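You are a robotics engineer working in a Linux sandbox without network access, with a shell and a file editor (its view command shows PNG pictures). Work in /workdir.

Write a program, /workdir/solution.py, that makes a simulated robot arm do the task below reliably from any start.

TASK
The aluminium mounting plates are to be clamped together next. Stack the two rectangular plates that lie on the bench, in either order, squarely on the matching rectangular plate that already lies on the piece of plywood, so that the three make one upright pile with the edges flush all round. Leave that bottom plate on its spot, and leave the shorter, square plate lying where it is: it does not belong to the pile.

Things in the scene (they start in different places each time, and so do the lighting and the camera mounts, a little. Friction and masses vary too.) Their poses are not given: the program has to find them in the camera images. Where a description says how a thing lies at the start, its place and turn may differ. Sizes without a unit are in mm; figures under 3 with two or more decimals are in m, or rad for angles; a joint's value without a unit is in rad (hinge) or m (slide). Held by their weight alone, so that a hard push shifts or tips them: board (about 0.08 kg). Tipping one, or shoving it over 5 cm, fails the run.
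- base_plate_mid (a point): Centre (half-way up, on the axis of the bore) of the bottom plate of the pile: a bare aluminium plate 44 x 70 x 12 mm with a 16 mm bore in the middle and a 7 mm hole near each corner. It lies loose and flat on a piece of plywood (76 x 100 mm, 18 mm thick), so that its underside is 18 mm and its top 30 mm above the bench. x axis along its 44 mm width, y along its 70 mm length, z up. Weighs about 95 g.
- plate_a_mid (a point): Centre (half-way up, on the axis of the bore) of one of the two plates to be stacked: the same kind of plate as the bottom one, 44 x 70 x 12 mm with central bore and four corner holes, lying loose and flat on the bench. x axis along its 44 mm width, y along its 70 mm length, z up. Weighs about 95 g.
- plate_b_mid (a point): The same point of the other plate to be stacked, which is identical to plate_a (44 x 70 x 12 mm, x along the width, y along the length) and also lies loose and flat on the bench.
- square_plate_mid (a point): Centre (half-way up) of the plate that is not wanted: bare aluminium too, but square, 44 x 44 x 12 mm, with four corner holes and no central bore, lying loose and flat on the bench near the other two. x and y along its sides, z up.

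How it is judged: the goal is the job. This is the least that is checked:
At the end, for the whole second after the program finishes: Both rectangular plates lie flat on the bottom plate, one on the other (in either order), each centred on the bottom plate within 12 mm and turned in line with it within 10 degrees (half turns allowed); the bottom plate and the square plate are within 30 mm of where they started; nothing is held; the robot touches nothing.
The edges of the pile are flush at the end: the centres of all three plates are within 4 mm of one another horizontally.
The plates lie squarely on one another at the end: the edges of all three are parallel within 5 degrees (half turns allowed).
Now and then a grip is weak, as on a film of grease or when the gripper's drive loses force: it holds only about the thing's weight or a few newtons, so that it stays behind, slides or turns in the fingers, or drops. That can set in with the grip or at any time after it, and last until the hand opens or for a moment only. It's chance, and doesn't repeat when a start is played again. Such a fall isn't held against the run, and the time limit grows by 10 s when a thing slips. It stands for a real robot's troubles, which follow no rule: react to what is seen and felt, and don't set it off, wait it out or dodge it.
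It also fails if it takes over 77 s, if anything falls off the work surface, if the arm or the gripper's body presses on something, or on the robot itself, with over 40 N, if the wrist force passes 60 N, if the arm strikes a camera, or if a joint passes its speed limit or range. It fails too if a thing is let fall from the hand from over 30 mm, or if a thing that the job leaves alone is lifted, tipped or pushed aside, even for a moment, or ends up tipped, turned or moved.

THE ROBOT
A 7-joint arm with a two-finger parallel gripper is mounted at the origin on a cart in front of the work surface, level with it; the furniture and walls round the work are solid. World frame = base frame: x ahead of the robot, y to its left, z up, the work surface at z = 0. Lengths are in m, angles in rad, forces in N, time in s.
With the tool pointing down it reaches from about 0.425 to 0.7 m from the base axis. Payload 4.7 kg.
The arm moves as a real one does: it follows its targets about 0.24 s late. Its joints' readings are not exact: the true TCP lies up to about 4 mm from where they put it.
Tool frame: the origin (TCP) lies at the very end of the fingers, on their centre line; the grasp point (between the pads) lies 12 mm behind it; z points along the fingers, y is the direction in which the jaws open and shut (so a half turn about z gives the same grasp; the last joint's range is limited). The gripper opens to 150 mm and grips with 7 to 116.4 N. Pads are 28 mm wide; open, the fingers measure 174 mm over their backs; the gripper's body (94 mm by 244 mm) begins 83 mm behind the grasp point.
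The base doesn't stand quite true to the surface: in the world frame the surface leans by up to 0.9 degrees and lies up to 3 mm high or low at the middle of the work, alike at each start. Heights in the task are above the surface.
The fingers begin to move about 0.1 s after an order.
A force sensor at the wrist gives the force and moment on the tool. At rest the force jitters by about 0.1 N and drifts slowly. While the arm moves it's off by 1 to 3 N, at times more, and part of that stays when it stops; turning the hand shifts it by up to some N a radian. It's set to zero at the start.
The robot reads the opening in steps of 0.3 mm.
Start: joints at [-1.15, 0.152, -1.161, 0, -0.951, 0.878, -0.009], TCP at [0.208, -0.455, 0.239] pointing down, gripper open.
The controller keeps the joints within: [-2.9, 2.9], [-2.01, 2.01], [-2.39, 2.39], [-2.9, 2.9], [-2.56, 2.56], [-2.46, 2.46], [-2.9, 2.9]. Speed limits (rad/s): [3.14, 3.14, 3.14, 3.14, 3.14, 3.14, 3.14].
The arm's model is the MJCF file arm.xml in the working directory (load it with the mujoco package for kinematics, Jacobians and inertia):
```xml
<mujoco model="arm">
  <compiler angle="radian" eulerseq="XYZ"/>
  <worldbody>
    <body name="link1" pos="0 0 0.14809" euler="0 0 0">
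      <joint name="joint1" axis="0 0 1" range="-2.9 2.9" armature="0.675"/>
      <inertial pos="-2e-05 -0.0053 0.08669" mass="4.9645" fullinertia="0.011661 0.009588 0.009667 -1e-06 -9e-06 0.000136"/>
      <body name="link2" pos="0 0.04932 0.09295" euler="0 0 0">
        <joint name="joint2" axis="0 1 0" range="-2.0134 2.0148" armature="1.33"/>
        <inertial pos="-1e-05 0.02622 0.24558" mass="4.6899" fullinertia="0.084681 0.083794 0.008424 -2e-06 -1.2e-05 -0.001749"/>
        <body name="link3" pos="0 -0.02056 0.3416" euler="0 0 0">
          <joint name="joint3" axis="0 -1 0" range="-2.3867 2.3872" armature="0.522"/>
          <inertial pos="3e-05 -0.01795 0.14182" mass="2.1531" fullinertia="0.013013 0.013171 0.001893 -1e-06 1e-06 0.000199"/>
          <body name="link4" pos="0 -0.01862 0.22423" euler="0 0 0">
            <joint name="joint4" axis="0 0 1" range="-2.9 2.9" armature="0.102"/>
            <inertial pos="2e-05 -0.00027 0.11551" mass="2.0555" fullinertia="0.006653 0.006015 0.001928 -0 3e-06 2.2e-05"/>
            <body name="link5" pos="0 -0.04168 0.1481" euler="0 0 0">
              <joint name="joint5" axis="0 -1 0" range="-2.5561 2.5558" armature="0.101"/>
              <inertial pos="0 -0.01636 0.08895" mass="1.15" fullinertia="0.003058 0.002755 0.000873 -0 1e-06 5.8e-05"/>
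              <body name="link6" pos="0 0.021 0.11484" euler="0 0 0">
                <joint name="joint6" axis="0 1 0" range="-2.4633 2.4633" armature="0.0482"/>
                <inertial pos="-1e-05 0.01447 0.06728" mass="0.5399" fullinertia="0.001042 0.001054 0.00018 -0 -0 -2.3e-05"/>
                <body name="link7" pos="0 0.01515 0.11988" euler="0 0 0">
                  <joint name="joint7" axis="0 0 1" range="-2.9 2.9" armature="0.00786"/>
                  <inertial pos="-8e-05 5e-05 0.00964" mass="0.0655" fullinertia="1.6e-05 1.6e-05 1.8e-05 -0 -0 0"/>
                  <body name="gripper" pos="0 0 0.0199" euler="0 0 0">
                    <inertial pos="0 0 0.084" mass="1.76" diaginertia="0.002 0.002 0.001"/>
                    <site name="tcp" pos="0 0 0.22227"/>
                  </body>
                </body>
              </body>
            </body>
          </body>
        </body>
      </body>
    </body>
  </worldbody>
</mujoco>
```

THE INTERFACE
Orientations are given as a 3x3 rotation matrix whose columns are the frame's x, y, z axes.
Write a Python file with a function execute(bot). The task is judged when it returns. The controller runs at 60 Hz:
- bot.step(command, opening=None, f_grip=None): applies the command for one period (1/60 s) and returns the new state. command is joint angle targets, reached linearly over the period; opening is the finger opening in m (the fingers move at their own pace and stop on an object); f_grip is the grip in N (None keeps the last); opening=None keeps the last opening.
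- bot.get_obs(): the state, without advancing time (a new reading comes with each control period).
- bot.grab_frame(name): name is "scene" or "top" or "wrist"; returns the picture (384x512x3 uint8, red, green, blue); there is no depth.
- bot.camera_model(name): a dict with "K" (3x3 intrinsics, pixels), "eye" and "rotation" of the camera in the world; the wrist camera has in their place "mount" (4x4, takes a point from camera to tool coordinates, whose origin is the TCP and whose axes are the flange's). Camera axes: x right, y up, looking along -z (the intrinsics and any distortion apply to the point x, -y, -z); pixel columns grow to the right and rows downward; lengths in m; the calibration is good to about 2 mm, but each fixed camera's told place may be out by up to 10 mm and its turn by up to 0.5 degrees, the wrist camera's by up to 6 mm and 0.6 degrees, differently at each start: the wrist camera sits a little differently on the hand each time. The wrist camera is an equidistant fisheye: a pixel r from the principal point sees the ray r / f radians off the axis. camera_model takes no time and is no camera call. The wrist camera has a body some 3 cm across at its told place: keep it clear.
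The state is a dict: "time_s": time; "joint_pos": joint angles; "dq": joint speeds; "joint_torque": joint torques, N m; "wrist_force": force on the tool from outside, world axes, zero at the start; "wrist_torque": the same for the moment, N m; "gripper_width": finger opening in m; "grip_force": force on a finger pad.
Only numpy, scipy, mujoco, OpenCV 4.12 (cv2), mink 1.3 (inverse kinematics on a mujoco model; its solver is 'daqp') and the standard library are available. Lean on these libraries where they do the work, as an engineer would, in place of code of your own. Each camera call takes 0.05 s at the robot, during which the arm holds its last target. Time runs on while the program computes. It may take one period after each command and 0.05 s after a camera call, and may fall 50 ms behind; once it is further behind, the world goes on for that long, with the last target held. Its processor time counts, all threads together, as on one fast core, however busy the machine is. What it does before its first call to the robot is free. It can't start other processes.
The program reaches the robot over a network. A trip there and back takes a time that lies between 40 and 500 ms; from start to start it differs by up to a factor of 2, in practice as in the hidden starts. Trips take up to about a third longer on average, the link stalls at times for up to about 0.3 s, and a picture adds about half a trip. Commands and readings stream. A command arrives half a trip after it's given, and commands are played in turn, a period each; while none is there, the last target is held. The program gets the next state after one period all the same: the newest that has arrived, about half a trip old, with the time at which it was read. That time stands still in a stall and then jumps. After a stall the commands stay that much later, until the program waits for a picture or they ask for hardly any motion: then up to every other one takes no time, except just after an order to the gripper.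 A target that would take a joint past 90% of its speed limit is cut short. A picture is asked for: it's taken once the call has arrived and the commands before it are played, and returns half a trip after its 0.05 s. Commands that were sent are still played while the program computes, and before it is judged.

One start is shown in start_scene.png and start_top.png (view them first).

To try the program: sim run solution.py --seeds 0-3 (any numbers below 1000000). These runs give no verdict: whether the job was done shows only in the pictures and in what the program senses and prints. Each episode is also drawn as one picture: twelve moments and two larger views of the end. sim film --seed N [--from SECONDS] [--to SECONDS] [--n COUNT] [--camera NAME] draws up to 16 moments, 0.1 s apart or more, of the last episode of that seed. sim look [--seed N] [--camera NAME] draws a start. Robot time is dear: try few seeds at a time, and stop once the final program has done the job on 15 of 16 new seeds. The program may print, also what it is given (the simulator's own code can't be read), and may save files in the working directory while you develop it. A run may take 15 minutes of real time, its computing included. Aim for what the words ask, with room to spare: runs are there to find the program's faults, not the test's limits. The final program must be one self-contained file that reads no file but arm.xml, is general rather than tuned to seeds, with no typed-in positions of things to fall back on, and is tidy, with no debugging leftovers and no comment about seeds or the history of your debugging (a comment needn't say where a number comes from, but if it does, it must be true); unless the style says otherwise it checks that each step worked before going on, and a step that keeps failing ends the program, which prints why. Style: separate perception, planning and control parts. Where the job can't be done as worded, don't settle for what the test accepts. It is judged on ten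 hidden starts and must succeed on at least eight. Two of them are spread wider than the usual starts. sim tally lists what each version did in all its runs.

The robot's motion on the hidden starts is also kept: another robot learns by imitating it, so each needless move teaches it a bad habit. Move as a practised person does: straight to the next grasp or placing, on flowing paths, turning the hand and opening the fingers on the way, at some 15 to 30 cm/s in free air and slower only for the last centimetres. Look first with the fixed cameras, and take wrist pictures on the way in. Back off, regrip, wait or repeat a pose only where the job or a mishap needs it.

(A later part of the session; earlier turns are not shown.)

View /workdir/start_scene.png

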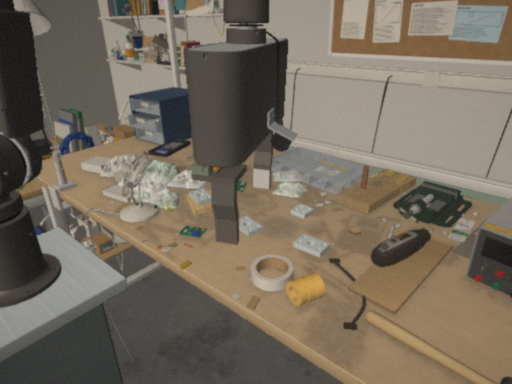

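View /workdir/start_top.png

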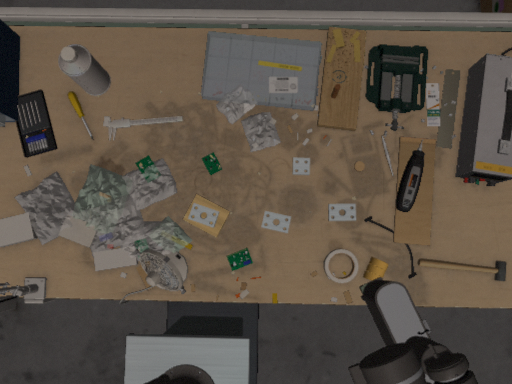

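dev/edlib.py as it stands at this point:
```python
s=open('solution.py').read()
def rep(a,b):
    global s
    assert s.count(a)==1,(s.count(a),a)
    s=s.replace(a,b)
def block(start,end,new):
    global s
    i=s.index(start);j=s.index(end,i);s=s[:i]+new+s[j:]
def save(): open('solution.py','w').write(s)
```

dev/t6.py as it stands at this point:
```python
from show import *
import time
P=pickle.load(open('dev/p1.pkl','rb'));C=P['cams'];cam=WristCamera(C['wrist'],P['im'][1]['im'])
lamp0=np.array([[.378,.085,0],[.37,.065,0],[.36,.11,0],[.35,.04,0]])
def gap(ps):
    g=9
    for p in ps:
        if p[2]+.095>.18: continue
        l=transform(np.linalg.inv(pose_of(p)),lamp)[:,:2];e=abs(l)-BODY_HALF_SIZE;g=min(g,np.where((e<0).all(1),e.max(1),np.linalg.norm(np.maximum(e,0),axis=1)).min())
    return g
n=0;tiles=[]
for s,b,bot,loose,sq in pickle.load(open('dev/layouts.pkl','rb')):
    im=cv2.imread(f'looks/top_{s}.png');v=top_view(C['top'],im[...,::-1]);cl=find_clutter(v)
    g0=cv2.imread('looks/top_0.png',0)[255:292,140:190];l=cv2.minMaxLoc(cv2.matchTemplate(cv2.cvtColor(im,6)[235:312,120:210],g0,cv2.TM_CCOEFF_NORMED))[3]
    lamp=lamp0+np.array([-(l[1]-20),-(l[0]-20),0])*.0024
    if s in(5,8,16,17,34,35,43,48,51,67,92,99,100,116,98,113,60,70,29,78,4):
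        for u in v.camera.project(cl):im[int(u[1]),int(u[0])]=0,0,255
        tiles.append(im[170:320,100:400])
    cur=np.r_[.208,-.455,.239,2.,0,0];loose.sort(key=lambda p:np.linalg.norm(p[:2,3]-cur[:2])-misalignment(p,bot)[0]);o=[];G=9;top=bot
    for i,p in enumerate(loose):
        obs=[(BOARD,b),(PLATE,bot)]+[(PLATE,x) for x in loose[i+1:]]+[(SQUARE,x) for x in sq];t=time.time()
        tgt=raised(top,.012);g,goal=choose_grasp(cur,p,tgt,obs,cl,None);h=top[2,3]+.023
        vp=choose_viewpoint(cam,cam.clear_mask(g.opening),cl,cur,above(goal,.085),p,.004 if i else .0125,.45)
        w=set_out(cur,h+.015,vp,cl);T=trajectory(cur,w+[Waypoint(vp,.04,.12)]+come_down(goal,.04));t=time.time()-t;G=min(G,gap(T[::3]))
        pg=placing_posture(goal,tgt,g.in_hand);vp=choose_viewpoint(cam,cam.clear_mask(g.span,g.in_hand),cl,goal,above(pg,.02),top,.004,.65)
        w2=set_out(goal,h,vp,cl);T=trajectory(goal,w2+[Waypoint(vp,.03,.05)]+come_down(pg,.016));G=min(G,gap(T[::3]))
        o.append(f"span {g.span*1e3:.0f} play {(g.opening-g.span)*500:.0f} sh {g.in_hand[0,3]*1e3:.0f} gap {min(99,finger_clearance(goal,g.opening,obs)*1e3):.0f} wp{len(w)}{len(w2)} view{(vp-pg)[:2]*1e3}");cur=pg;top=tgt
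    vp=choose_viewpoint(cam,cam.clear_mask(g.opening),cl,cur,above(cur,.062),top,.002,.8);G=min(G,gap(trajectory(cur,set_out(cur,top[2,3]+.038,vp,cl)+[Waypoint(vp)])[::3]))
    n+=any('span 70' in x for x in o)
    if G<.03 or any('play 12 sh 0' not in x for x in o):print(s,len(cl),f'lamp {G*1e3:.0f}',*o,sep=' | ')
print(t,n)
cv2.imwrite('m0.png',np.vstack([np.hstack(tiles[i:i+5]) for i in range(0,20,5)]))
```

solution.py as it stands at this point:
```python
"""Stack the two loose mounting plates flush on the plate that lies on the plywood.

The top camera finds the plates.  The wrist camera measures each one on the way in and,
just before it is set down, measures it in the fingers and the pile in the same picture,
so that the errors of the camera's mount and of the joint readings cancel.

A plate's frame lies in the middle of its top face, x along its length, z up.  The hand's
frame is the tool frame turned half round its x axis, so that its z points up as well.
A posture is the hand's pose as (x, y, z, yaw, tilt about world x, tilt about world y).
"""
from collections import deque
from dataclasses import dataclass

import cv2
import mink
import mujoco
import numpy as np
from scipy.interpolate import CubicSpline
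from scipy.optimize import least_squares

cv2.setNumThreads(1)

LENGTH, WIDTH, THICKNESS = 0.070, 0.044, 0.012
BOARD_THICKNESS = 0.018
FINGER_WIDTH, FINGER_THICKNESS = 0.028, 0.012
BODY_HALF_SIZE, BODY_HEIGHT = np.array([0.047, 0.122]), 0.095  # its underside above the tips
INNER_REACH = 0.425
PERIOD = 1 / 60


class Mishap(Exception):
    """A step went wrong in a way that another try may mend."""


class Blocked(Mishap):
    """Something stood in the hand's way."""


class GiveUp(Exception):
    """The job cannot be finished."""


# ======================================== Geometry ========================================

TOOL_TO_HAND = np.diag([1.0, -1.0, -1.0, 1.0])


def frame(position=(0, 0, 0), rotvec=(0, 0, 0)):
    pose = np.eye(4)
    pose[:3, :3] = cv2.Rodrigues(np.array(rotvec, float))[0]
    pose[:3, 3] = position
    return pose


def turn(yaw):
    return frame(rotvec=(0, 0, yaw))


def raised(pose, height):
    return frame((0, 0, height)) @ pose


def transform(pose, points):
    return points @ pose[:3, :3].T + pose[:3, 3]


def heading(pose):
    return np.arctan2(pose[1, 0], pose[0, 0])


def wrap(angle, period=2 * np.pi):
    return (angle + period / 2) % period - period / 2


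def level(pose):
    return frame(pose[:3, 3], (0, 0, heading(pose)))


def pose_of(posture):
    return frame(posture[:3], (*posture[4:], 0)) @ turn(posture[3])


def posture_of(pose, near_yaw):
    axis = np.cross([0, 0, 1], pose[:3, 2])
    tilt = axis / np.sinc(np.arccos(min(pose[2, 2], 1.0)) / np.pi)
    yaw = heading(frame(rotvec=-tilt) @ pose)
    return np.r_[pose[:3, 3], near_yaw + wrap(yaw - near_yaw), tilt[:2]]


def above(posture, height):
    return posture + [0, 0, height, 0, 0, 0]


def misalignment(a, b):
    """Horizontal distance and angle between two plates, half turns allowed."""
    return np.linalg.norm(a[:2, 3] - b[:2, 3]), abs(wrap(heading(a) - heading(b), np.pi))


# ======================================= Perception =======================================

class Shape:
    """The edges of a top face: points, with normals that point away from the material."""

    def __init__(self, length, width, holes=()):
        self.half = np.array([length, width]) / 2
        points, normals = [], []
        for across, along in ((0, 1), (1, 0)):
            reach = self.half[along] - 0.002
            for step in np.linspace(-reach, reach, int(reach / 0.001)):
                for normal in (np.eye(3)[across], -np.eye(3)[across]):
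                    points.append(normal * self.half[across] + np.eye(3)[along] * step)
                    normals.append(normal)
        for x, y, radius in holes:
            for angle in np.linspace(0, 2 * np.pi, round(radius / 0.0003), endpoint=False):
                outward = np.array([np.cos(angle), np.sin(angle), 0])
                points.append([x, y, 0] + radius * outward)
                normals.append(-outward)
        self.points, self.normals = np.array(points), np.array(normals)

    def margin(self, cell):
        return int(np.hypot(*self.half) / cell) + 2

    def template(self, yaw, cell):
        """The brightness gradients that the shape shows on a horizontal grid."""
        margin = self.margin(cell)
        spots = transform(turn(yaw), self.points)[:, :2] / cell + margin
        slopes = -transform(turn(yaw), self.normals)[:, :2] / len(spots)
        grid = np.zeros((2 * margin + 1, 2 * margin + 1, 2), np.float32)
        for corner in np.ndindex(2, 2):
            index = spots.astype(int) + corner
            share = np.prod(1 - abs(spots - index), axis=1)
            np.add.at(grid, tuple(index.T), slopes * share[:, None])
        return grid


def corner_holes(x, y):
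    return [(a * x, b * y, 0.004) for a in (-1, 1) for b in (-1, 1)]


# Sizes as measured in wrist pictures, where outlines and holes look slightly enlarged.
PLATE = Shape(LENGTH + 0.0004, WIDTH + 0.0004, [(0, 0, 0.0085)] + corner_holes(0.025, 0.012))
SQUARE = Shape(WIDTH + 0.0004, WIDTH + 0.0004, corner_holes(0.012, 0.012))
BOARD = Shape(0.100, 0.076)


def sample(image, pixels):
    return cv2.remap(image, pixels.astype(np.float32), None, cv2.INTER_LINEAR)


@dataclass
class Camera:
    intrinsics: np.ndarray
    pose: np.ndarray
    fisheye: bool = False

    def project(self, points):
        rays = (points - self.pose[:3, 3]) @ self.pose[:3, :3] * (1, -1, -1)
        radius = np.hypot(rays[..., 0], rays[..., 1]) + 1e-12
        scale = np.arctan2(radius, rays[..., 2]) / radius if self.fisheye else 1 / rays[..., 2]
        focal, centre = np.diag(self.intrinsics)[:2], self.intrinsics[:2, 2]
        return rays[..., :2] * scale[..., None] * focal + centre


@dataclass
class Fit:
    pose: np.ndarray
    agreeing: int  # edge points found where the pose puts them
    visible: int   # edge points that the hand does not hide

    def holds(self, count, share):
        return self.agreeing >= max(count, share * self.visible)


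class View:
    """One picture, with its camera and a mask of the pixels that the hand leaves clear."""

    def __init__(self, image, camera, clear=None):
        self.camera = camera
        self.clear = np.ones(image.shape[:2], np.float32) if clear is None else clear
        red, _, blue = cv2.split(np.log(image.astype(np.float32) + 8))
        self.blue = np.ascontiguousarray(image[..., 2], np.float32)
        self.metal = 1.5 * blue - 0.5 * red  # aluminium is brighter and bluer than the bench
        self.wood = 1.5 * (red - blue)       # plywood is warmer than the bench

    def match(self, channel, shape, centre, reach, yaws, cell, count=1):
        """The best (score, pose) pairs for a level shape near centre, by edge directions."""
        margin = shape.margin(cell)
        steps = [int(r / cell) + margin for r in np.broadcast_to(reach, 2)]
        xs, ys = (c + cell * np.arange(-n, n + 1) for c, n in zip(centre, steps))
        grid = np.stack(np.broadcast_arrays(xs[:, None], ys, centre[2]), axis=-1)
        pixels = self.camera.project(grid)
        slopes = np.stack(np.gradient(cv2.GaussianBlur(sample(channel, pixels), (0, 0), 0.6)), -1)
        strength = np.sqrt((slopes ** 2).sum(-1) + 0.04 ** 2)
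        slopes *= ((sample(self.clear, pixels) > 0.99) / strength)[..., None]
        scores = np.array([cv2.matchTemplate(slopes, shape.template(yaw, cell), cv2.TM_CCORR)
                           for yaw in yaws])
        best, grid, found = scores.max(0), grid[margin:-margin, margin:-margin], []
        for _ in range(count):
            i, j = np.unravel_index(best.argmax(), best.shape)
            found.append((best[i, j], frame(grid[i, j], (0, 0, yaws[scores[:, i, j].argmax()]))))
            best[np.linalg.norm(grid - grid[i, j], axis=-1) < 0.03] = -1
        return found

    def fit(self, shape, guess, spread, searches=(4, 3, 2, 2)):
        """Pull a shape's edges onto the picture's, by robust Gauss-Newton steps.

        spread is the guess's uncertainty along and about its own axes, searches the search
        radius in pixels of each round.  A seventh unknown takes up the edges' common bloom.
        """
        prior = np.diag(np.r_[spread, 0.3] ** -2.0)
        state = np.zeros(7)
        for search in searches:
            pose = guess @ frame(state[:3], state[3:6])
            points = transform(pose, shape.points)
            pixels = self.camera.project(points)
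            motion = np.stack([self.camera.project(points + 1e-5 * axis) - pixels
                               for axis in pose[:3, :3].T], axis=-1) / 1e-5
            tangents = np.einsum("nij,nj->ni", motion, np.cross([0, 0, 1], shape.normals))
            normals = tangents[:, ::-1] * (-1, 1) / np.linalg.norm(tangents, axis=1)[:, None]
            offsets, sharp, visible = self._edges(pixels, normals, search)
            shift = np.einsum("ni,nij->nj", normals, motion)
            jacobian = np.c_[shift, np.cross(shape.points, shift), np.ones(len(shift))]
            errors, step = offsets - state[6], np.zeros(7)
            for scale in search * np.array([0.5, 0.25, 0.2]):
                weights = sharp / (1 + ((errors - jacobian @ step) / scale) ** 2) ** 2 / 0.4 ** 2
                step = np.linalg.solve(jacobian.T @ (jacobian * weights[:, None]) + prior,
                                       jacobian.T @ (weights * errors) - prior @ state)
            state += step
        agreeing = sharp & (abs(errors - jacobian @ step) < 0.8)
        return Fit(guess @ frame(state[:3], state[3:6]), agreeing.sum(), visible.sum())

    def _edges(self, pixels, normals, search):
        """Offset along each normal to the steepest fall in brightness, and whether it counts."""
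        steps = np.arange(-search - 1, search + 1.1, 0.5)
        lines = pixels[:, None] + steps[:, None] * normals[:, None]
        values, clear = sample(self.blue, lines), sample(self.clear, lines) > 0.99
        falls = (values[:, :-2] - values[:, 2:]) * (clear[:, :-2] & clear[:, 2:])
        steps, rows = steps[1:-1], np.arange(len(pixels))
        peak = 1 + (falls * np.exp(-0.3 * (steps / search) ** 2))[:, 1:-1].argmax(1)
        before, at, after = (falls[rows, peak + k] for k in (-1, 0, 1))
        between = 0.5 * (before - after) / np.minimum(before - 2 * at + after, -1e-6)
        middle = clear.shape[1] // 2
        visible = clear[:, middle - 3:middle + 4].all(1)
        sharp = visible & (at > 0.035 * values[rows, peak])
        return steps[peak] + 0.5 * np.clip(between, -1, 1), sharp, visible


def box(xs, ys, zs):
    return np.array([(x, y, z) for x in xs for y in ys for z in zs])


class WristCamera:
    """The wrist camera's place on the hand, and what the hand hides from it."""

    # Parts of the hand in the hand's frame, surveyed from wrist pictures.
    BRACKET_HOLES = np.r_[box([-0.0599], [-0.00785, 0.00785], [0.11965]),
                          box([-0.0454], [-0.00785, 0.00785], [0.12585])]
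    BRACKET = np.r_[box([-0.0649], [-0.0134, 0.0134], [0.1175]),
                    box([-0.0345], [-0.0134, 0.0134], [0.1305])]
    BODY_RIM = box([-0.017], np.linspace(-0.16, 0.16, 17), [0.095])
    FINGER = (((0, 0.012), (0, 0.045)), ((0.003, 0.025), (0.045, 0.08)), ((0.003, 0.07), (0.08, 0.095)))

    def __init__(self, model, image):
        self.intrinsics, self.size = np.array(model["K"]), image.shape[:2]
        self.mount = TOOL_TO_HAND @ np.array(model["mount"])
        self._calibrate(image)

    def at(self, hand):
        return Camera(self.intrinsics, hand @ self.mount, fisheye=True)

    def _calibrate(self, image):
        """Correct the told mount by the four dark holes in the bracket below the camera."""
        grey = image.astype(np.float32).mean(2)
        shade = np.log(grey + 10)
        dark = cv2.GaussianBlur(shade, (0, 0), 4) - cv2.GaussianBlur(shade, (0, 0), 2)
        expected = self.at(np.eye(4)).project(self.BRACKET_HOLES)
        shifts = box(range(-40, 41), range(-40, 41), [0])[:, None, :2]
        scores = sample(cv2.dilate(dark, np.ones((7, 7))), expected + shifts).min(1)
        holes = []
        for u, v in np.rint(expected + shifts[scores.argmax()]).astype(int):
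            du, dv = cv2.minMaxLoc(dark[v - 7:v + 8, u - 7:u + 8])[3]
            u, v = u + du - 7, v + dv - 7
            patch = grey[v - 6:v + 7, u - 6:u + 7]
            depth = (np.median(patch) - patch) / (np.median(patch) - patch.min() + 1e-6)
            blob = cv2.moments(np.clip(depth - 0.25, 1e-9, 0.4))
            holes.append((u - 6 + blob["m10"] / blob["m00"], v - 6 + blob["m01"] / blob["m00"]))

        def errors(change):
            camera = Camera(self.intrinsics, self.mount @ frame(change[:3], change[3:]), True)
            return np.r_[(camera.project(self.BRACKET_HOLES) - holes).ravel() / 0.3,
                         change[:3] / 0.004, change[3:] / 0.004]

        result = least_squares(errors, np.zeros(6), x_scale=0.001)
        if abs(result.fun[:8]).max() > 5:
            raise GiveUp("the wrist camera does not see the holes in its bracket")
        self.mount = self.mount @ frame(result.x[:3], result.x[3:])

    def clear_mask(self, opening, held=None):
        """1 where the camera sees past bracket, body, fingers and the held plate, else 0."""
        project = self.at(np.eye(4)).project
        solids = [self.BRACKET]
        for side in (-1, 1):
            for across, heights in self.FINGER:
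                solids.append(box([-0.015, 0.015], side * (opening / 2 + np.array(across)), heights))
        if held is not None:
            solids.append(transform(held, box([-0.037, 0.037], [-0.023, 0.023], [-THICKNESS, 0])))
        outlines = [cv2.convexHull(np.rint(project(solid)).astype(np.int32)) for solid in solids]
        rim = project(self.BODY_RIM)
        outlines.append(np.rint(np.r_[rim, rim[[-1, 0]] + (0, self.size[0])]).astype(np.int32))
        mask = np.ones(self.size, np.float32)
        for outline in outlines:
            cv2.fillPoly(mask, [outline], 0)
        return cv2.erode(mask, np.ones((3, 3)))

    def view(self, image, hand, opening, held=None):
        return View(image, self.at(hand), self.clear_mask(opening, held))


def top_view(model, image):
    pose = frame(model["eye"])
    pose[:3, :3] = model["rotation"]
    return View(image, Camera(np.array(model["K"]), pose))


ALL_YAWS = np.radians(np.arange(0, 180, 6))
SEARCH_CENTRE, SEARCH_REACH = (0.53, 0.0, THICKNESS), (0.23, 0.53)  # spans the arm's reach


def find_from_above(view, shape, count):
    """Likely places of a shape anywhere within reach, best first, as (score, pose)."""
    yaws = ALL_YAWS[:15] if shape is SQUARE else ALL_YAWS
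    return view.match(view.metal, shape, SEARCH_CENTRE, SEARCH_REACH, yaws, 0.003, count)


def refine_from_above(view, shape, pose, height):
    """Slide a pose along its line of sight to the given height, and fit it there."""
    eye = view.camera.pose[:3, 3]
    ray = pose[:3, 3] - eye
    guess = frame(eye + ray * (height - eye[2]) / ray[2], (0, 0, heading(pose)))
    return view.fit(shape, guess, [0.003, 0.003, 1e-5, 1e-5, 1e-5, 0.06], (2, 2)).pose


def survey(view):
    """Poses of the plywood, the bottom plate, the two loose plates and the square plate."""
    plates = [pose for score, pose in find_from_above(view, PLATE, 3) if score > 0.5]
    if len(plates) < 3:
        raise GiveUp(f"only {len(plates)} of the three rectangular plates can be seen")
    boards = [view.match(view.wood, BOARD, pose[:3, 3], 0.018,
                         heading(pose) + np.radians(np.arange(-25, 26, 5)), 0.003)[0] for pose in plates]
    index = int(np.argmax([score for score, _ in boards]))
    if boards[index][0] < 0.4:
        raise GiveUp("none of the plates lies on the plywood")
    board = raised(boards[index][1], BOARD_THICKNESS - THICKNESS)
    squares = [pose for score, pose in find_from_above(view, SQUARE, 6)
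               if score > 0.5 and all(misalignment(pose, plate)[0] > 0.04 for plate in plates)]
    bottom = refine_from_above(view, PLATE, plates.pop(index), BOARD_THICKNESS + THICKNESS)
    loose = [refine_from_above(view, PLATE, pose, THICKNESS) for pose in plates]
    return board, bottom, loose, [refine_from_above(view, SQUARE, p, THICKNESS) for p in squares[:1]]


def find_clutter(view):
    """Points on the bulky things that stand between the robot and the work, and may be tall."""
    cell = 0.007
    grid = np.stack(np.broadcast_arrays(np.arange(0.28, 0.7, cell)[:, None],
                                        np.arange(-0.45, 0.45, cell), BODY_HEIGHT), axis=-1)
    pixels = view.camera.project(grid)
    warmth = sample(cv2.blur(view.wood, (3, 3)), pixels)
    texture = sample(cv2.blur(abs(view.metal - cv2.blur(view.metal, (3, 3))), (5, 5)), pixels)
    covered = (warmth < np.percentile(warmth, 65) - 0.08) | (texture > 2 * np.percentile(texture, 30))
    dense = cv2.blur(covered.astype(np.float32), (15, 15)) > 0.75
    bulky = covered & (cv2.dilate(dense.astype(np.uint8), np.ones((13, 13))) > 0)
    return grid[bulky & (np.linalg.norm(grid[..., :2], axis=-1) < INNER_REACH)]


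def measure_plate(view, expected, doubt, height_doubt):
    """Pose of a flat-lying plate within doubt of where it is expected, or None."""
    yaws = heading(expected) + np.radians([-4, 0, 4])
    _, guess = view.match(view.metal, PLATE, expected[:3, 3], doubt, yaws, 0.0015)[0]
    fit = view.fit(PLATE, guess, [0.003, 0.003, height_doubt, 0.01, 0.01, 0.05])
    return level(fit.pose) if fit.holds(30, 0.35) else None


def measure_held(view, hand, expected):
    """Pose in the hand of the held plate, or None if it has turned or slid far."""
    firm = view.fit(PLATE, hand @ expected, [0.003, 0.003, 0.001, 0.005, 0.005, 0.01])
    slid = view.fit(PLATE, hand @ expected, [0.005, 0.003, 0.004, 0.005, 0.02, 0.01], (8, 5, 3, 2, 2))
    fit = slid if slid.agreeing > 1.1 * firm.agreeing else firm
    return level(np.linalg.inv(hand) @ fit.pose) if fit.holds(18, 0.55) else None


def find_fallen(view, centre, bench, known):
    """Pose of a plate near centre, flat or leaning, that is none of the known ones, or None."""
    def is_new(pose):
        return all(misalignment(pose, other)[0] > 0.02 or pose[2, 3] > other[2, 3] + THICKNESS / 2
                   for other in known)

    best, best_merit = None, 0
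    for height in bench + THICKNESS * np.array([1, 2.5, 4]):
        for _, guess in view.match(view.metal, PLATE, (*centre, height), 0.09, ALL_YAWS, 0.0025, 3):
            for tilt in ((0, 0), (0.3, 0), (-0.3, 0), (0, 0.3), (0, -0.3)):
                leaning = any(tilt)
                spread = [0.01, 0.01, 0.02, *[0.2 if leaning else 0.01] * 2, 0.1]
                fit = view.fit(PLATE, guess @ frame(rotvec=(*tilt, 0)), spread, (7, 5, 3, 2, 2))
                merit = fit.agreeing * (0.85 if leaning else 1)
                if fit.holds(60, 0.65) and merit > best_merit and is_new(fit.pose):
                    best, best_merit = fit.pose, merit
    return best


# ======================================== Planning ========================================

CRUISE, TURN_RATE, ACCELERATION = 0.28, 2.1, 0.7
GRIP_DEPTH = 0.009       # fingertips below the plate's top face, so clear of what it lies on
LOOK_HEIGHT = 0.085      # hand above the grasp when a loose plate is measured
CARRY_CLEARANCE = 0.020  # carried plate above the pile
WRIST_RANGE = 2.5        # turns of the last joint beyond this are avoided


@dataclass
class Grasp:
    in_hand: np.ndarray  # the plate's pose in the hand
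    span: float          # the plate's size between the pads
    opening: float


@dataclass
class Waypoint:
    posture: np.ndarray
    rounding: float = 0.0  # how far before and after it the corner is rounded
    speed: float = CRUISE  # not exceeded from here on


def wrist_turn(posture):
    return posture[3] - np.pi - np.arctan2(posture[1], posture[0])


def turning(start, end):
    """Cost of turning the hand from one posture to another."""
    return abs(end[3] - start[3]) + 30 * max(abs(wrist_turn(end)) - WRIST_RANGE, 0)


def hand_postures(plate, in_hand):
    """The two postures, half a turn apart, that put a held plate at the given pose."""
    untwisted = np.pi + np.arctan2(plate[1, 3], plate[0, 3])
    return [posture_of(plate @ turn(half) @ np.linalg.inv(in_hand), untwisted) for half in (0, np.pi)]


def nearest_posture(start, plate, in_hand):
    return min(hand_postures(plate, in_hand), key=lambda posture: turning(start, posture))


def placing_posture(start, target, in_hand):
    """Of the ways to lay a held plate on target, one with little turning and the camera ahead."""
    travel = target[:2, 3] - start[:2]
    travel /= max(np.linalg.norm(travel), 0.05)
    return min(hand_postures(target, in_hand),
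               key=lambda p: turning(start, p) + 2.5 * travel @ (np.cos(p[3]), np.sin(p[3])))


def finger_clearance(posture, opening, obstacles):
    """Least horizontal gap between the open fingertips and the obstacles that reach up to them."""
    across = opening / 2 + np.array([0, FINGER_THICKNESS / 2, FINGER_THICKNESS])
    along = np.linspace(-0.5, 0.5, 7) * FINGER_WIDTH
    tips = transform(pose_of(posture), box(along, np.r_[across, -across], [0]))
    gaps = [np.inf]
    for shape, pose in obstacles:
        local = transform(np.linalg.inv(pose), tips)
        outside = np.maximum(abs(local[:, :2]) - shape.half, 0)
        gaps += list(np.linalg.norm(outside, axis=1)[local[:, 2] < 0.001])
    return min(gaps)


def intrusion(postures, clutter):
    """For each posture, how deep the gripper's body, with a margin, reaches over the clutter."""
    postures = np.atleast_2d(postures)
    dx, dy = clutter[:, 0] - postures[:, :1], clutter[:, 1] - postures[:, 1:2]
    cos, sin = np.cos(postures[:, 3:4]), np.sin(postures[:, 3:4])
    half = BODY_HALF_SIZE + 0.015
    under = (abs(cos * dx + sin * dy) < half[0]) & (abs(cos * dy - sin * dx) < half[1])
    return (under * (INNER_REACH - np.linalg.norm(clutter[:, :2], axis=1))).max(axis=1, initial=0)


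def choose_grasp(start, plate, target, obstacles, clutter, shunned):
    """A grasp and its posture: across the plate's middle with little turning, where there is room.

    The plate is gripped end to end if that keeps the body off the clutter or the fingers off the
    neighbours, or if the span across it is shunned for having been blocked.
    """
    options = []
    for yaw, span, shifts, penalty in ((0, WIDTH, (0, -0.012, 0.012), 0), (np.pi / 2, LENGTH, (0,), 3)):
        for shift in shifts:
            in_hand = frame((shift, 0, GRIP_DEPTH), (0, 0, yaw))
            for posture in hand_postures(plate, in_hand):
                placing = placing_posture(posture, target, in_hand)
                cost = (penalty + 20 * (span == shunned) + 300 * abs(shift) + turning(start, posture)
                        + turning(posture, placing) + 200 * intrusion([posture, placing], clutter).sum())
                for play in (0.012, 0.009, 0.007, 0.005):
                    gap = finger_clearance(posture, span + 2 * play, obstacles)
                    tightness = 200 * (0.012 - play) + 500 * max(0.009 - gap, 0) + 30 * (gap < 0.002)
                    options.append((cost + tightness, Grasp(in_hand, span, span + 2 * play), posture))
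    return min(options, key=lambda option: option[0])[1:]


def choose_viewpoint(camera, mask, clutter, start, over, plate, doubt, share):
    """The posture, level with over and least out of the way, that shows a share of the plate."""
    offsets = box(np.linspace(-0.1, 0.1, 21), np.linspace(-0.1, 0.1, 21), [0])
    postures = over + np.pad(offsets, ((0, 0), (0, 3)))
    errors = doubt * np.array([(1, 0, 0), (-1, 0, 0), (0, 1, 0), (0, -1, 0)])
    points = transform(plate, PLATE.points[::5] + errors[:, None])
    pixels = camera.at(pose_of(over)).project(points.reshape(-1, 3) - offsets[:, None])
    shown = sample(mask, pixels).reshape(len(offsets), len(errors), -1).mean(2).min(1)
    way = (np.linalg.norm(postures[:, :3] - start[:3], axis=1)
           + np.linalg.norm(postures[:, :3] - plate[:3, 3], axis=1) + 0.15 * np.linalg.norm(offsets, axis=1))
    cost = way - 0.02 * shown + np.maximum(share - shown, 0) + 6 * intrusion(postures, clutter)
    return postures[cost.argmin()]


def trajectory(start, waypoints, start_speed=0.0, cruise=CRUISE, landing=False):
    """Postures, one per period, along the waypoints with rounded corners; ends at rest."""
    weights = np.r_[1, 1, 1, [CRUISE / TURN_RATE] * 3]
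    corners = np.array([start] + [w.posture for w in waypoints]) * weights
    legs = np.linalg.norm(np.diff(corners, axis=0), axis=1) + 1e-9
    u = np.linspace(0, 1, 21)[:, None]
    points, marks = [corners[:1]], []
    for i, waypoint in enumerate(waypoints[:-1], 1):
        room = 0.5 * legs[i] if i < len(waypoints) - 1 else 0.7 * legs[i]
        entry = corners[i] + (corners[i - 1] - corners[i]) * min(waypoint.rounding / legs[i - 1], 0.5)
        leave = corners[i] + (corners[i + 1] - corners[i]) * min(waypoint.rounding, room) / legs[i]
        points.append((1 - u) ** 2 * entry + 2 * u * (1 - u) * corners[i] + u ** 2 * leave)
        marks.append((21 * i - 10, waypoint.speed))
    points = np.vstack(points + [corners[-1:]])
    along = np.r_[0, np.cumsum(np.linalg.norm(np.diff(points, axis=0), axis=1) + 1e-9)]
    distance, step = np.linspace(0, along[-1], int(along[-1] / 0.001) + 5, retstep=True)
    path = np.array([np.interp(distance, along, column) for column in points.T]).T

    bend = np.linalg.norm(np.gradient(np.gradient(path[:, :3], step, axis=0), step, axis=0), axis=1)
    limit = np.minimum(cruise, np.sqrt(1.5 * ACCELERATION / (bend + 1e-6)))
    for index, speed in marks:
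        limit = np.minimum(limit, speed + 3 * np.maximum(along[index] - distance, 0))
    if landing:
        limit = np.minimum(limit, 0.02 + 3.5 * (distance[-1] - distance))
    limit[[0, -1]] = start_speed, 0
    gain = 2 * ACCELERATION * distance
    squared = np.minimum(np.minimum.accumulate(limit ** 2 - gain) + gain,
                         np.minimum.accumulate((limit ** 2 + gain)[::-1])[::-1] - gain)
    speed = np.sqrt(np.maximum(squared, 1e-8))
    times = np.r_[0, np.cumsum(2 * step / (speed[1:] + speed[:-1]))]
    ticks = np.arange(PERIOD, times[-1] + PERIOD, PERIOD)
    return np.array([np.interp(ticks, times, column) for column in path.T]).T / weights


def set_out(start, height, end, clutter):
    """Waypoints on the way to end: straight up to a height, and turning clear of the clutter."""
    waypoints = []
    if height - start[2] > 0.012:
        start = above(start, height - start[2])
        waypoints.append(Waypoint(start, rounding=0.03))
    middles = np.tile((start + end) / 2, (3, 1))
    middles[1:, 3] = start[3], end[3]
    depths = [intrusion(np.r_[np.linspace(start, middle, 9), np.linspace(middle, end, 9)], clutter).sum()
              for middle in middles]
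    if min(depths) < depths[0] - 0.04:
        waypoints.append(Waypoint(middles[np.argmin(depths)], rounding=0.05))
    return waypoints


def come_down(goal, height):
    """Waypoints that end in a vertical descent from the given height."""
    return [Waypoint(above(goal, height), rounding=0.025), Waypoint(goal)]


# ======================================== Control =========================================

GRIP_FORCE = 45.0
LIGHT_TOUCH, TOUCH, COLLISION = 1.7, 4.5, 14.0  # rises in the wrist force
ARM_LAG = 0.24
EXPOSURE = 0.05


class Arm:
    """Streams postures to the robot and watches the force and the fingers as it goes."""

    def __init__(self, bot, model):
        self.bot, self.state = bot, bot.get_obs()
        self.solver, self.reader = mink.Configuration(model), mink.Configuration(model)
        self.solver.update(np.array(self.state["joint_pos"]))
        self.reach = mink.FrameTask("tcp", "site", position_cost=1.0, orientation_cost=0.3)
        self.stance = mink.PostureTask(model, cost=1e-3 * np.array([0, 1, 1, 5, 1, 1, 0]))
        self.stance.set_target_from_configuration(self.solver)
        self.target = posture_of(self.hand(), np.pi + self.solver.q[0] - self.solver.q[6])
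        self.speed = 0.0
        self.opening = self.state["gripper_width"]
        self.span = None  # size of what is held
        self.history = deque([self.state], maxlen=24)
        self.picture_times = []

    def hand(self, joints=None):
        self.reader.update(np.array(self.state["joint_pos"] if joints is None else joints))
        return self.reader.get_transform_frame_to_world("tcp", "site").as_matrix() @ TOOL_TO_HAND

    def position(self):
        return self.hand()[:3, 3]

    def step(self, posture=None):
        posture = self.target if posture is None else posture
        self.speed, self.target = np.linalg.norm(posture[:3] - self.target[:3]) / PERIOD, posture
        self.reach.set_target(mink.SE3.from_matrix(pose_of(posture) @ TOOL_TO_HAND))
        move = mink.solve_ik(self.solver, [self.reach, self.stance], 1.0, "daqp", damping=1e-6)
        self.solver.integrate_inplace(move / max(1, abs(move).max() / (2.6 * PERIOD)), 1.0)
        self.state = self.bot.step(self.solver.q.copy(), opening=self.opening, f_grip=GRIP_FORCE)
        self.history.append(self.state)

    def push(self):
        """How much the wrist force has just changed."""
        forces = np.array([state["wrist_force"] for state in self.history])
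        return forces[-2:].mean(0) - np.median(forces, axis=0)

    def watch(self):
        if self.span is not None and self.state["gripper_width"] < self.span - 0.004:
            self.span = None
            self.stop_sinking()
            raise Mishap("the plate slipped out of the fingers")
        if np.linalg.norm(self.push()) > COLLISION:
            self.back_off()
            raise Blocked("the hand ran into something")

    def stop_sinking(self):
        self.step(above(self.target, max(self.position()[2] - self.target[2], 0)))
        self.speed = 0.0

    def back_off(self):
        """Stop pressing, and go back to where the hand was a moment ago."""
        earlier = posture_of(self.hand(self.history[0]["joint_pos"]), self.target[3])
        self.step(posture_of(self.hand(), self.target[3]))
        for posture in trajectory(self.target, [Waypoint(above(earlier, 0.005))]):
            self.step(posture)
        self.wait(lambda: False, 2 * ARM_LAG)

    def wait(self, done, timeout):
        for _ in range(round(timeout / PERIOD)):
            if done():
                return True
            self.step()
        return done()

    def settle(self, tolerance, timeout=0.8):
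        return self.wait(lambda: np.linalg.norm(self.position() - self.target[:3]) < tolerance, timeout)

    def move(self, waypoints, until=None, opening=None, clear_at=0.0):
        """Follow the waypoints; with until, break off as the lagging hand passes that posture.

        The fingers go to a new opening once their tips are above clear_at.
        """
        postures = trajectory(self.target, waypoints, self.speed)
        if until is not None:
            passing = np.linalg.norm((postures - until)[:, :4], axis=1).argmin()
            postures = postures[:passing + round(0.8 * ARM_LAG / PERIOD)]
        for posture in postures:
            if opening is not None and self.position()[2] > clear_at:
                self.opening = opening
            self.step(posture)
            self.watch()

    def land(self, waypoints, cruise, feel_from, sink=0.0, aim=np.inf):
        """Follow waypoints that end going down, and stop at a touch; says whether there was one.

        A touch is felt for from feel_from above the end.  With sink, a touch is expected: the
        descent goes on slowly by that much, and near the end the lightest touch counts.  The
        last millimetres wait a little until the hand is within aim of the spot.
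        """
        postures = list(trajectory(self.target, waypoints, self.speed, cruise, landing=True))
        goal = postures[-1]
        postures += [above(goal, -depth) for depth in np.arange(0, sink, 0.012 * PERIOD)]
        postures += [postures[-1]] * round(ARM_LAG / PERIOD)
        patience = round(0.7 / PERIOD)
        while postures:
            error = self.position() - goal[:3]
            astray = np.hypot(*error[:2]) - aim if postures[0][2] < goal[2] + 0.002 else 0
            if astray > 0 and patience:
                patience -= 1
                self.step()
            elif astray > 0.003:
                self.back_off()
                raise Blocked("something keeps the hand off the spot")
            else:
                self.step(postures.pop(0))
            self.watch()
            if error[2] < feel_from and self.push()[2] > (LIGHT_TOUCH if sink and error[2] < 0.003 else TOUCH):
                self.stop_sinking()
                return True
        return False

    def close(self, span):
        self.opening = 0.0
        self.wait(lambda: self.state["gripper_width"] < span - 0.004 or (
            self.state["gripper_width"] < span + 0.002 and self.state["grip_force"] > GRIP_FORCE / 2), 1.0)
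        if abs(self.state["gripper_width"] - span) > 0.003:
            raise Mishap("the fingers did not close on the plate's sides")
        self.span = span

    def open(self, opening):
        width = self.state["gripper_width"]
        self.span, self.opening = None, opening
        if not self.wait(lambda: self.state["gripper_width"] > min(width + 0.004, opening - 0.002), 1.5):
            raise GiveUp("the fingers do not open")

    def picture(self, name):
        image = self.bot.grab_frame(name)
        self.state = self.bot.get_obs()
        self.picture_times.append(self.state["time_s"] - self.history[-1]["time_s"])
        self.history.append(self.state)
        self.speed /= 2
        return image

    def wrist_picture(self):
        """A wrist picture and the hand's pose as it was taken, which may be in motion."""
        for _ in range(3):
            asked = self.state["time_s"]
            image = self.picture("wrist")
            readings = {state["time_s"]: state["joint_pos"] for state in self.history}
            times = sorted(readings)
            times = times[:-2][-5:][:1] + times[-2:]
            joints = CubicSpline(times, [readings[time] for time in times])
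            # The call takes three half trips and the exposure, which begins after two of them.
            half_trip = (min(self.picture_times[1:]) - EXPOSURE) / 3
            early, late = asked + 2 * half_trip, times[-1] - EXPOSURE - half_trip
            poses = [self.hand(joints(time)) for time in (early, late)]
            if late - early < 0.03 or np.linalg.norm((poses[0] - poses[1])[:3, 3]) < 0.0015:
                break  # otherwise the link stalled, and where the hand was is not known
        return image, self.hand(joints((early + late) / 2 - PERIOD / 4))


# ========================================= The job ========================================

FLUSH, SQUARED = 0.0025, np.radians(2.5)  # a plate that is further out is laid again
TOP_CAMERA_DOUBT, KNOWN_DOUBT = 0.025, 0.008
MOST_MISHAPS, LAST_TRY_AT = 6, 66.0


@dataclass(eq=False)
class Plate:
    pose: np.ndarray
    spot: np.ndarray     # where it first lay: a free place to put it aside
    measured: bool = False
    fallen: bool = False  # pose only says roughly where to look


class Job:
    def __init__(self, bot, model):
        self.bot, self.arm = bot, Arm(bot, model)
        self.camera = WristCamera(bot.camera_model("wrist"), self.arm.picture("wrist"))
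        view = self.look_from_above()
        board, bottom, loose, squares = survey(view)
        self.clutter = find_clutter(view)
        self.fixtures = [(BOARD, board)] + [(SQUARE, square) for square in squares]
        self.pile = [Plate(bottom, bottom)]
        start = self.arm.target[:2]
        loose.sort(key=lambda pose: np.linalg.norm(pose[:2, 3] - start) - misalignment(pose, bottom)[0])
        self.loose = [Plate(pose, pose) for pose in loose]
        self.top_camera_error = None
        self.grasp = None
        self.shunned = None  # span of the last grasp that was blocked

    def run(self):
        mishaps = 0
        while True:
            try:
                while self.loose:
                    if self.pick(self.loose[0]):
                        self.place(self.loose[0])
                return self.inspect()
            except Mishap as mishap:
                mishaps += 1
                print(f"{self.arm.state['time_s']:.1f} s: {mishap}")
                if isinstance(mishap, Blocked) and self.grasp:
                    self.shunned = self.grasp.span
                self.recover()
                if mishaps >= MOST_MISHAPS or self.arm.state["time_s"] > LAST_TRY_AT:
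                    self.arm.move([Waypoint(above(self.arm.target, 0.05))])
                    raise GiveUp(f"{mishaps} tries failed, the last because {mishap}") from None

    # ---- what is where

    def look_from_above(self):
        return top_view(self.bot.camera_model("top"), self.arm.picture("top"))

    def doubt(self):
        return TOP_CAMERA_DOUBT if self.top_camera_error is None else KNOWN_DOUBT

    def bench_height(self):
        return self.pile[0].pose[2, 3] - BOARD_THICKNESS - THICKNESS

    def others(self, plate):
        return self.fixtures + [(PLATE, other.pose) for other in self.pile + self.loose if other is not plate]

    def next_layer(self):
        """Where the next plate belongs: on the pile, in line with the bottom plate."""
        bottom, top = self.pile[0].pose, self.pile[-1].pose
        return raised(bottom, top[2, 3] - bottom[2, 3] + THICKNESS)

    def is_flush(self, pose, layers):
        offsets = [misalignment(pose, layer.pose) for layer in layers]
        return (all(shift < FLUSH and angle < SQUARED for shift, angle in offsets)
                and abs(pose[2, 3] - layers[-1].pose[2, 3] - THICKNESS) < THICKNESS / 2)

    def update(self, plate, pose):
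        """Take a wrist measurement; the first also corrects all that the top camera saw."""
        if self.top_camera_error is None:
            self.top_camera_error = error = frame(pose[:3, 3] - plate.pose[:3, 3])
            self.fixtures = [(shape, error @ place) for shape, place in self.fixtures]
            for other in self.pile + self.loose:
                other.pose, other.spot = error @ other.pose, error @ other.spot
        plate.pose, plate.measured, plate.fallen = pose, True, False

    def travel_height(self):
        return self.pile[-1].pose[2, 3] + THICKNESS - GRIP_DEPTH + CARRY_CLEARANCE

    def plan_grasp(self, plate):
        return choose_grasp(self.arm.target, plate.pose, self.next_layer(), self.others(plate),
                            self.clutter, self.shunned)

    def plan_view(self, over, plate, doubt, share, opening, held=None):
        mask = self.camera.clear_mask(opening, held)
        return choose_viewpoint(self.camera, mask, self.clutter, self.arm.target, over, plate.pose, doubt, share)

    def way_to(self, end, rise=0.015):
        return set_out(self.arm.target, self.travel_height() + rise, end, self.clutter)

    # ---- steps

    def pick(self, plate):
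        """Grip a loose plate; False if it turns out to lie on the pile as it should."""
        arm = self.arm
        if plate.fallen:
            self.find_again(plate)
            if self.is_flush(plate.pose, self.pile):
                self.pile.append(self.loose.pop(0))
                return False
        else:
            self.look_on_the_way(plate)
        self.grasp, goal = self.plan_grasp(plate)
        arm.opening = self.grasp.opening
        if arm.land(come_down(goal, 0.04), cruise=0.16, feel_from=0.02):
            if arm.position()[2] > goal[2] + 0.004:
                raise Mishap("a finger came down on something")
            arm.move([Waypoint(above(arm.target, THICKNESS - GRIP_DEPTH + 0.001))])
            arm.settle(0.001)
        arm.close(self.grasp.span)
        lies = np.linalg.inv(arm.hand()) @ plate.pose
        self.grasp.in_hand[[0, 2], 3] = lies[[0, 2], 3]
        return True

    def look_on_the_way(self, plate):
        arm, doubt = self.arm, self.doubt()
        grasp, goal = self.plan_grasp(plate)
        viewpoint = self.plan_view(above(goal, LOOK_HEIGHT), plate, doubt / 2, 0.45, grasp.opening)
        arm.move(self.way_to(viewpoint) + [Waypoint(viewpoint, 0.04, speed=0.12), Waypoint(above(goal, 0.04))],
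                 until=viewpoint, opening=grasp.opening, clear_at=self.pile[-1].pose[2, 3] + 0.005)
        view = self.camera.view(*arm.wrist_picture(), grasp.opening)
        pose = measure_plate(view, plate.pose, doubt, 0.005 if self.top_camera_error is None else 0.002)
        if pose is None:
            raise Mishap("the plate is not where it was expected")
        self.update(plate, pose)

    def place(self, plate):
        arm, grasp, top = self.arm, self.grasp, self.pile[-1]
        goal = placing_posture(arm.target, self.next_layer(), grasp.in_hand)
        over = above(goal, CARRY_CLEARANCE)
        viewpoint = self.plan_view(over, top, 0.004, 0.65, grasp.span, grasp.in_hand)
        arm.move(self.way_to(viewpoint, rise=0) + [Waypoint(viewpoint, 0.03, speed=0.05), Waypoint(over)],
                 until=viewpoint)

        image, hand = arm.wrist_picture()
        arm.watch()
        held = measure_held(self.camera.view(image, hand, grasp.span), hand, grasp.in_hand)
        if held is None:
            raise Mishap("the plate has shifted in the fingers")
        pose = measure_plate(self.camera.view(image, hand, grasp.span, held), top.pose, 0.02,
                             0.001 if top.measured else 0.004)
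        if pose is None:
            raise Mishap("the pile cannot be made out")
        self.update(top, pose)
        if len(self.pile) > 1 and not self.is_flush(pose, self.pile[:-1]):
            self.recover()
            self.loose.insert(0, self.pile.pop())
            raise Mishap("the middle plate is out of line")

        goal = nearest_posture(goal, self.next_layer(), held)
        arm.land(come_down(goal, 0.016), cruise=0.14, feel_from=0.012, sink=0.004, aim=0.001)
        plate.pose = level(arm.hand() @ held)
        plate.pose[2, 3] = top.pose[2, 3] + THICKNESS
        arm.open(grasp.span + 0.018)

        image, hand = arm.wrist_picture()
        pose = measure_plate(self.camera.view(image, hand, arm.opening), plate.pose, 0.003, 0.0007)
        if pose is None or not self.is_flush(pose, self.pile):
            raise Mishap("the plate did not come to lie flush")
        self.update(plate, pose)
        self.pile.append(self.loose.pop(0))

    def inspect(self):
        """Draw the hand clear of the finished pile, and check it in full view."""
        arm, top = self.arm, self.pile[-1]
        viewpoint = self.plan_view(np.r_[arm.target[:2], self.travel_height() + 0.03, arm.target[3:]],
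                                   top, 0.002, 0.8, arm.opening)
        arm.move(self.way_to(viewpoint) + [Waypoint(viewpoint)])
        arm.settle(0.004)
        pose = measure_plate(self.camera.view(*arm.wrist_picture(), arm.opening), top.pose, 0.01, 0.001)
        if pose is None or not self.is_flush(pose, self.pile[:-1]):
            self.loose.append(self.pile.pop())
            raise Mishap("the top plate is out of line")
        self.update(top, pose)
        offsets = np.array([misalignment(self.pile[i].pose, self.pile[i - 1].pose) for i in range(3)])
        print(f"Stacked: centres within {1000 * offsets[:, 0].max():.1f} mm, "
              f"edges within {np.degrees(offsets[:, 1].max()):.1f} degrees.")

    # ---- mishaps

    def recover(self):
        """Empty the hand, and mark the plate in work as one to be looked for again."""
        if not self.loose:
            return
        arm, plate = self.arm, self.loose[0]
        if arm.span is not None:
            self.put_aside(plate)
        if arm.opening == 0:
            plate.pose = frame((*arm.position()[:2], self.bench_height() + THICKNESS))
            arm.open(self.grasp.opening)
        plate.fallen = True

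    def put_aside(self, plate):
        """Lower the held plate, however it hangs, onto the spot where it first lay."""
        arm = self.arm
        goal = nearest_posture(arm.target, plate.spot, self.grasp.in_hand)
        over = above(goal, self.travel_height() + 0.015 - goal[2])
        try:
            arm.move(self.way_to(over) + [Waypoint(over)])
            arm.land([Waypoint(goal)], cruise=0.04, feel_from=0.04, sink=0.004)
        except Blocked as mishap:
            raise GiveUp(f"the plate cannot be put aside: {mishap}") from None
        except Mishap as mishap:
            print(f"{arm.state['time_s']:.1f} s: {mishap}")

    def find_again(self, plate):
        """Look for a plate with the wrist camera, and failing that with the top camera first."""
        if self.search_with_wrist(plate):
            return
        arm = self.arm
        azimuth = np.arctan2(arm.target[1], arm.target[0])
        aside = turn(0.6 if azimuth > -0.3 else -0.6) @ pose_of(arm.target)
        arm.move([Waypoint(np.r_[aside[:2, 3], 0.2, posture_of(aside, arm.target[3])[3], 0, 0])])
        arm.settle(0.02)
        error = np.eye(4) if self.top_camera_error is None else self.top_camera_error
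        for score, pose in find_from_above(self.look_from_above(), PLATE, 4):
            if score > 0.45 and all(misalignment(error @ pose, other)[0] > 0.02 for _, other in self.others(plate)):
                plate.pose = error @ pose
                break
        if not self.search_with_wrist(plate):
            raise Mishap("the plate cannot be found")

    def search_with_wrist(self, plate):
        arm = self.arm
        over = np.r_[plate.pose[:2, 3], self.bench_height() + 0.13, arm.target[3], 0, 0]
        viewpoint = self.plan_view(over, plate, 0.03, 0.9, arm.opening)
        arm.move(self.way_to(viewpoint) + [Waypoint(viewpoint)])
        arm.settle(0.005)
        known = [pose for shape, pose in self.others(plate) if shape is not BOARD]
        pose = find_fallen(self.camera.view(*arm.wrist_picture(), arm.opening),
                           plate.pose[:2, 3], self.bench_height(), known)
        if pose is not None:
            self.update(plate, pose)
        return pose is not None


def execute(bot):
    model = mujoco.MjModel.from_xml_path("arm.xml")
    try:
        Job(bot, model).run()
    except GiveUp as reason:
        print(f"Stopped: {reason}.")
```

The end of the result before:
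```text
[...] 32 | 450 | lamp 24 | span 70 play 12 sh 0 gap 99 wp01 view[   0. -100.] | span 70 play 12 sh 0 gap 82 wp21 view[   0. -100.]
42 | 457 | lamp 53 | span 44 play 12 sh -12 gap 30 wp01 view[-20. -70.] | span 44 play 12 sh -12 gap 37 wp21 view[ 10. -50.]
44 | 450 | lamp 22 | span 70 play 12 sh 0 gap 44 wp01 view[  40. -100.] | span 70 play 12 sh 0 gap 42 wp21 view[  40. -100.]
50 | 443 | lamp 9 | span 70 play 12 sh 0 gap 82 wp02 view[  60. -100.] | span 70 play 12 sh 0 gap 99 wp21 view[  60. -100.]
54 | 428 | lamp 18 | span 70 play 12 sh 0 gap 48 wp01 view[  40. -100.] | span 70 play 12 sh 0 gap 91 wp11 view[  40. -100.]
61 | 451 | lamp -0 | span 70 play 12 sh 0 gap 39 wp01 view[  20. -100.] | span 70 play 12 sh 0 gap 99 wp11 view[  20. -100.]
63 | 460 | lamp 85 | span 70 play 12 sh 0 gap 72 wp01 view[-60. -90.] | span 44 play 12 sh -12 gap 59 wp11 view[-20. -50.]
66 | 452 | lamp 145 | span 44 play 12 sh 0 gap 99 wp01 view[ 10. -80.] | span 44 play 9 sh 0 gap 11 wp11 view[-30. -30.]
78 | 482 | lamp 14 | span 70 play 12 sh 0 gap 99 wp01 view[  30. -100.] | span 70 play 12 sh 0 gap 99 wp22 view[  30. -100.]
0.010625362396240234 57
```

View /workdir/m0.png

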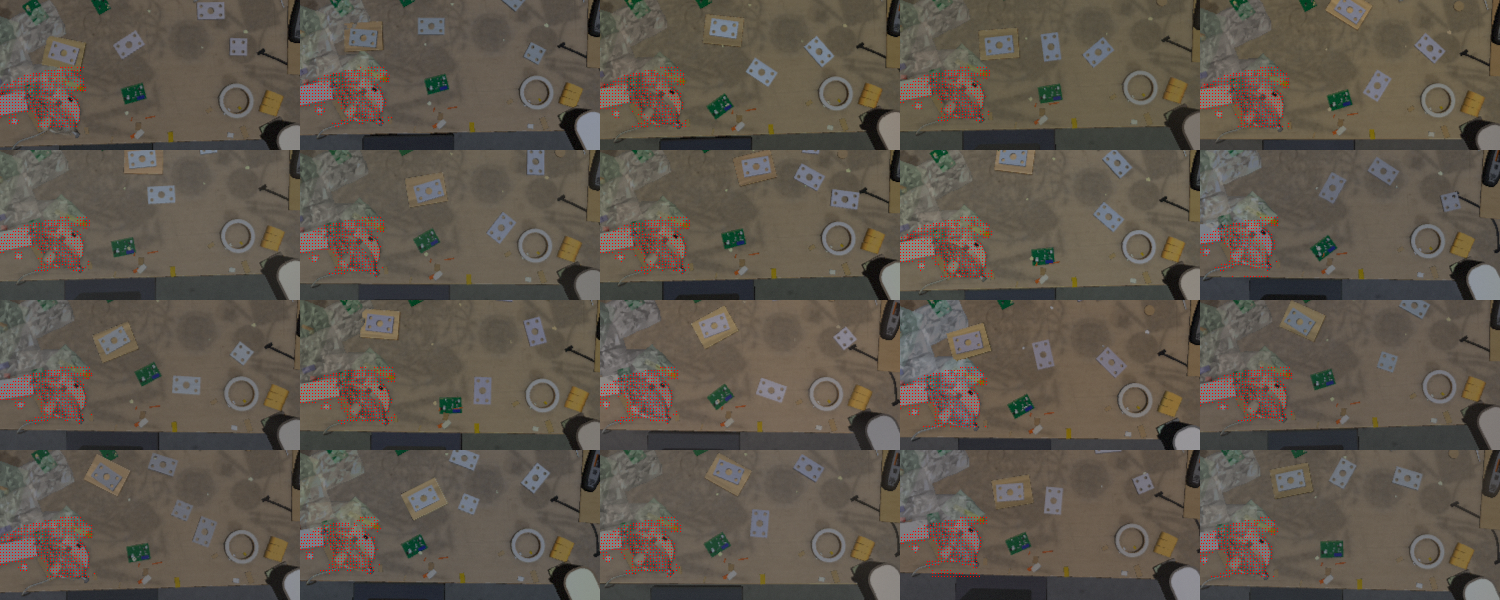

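```bash
cd /workdir; cat > dev/ed4.py <<'E'
from edlib import *
rep('''"""Points on the bulky things that stand between the robot and the work, and may be tall."""''','''"""Points (x, y, depth) on the bulky things between the robot and the work, which may be tall.

    The depth grows from the edge of the clutter and from the edge of the work.
    """''')
rep('''    return grid[bulky & (np.linalg.norm(grid[..., :2], axis=-1) < INNER_REACH)]
''','''    bulky = cv2.morphologyEx(bulky.astype(np.uint8), cv2.MORPH_CLOSE, np.ones((3, 3)))
    depth = np.minimum(2 * cell * cv2.distanceTransform(bulky, cv2.DIST_L2, 3),
                       INNER_REACH - np.linalg.norm(grid[..., :2], axis=-1))
    return np.dstack([grid[..., :2], depth])[depth > 0]
''')
rep("(under * (INNER_REACH - np.linalg.norm(clutter[:, :2], axis=1))).max","(under * clutter[:, 2]).max")
rep('''                cost = (penalty + 20 * (span == shunned) + 300 * abs(shift) + turning(start, posture)
                        + turning(posture, placing) + 200 * intrusion([posture, placing], clutter).sum())
''','''                cost = (turning(start, posture) + turning(posture, placing) + penalty + 300 * abs(shift)
                        + 20 * (span == shunned) + sum((intrusion([posture, placing], clutter) / 0.017) ** 2))
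''')
rep("6 * intrusion(postures, clutter)","100 * intrusion(postures, clutter) ** 2")
save()
E
PYTHONPATH=dev python dev/ed4.py
sed -i 's/^lamp0=.*/lamp0=np.array([[.282,.002,0],[.30,.008,0],[.323,.02,0],[.34,.037,0],[.358,.056,0],[.376,.09,0],[.365,.12,0]])/; s/for u in v.camera.project(cl)/for u in v.camera.project(cl*[1,1,0]+[0,0,.095])/' dev/t6.py; python dev/t6.py
```

```text
1 | 426 | lamp 22 | span 44 play 12 sh 0 gap 83 wp01 view[ 10. -80.] | span 44 play 12 sh 0 gap 99 wp21 view[  0. -80.]
17 | 423 | lamp 27 | span 70 play 12 sh 0 gap 43 wp01 view[  10. -100.] | span 70 play 12 sh 0 gap 66 wp11 view[  10. -100.]
32 | 468 | lamp 28 | span 70 play 12 sh 0 gap 99 wp01 view[   0. -100.] | span 70 play 12 sh 0 gap 82 wp21 view[ -30. -100.]
42 | 475 | lamp 53 | span 44 play 12 sh -12 gap 30 wp01 view[-20. -70.] | span 44 play 12 sh -12 gap 37 wp11 view[ 10. -50.]
44 | 482 | lamp 23 | span 70 play 12 sh 0 gap 44 wp01 view[  30. -100.] | span 70 play 12 sh 0 gap 42 wp21 view[  40. -100.]
50 | 468 | lamp 10 | span 70 play 12 sh 0 gap 82 wp02 view[  50. -100.] | span 70 play 12 sh 0 gap 99 wp21 view[  50. -100.]
54 | 453 | lamp 21 | span 70 play 12 sh 0 gap 48 wp01 view[  30. -100.] | span 70 play 12 sh 0 gap 91 wp11 view[  30. -100.]
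61 | 470 | lamp 1 | span 70 play 12 sh 0 gap 39 wp01 view[  10. -100.] | span 44 play 12 sh -12 gap 99 wp11 view[ 70. -70.]
66 | 478 | lamp 134 | span 44 play 12 sh 0 gap 99 wp01 view[ 10. -80.] | span 44 play 9 sh 0 gap 11 wp11 view[-30. -30.]
78 | 490 | lamp 19 | span 70 play 12 sh 0 gap 99 wp01 view[  20. -100.] | span 70 play 12 sh 0 gap 99 wp22 view[  20. -100.]
0.012834310531616211 44
```

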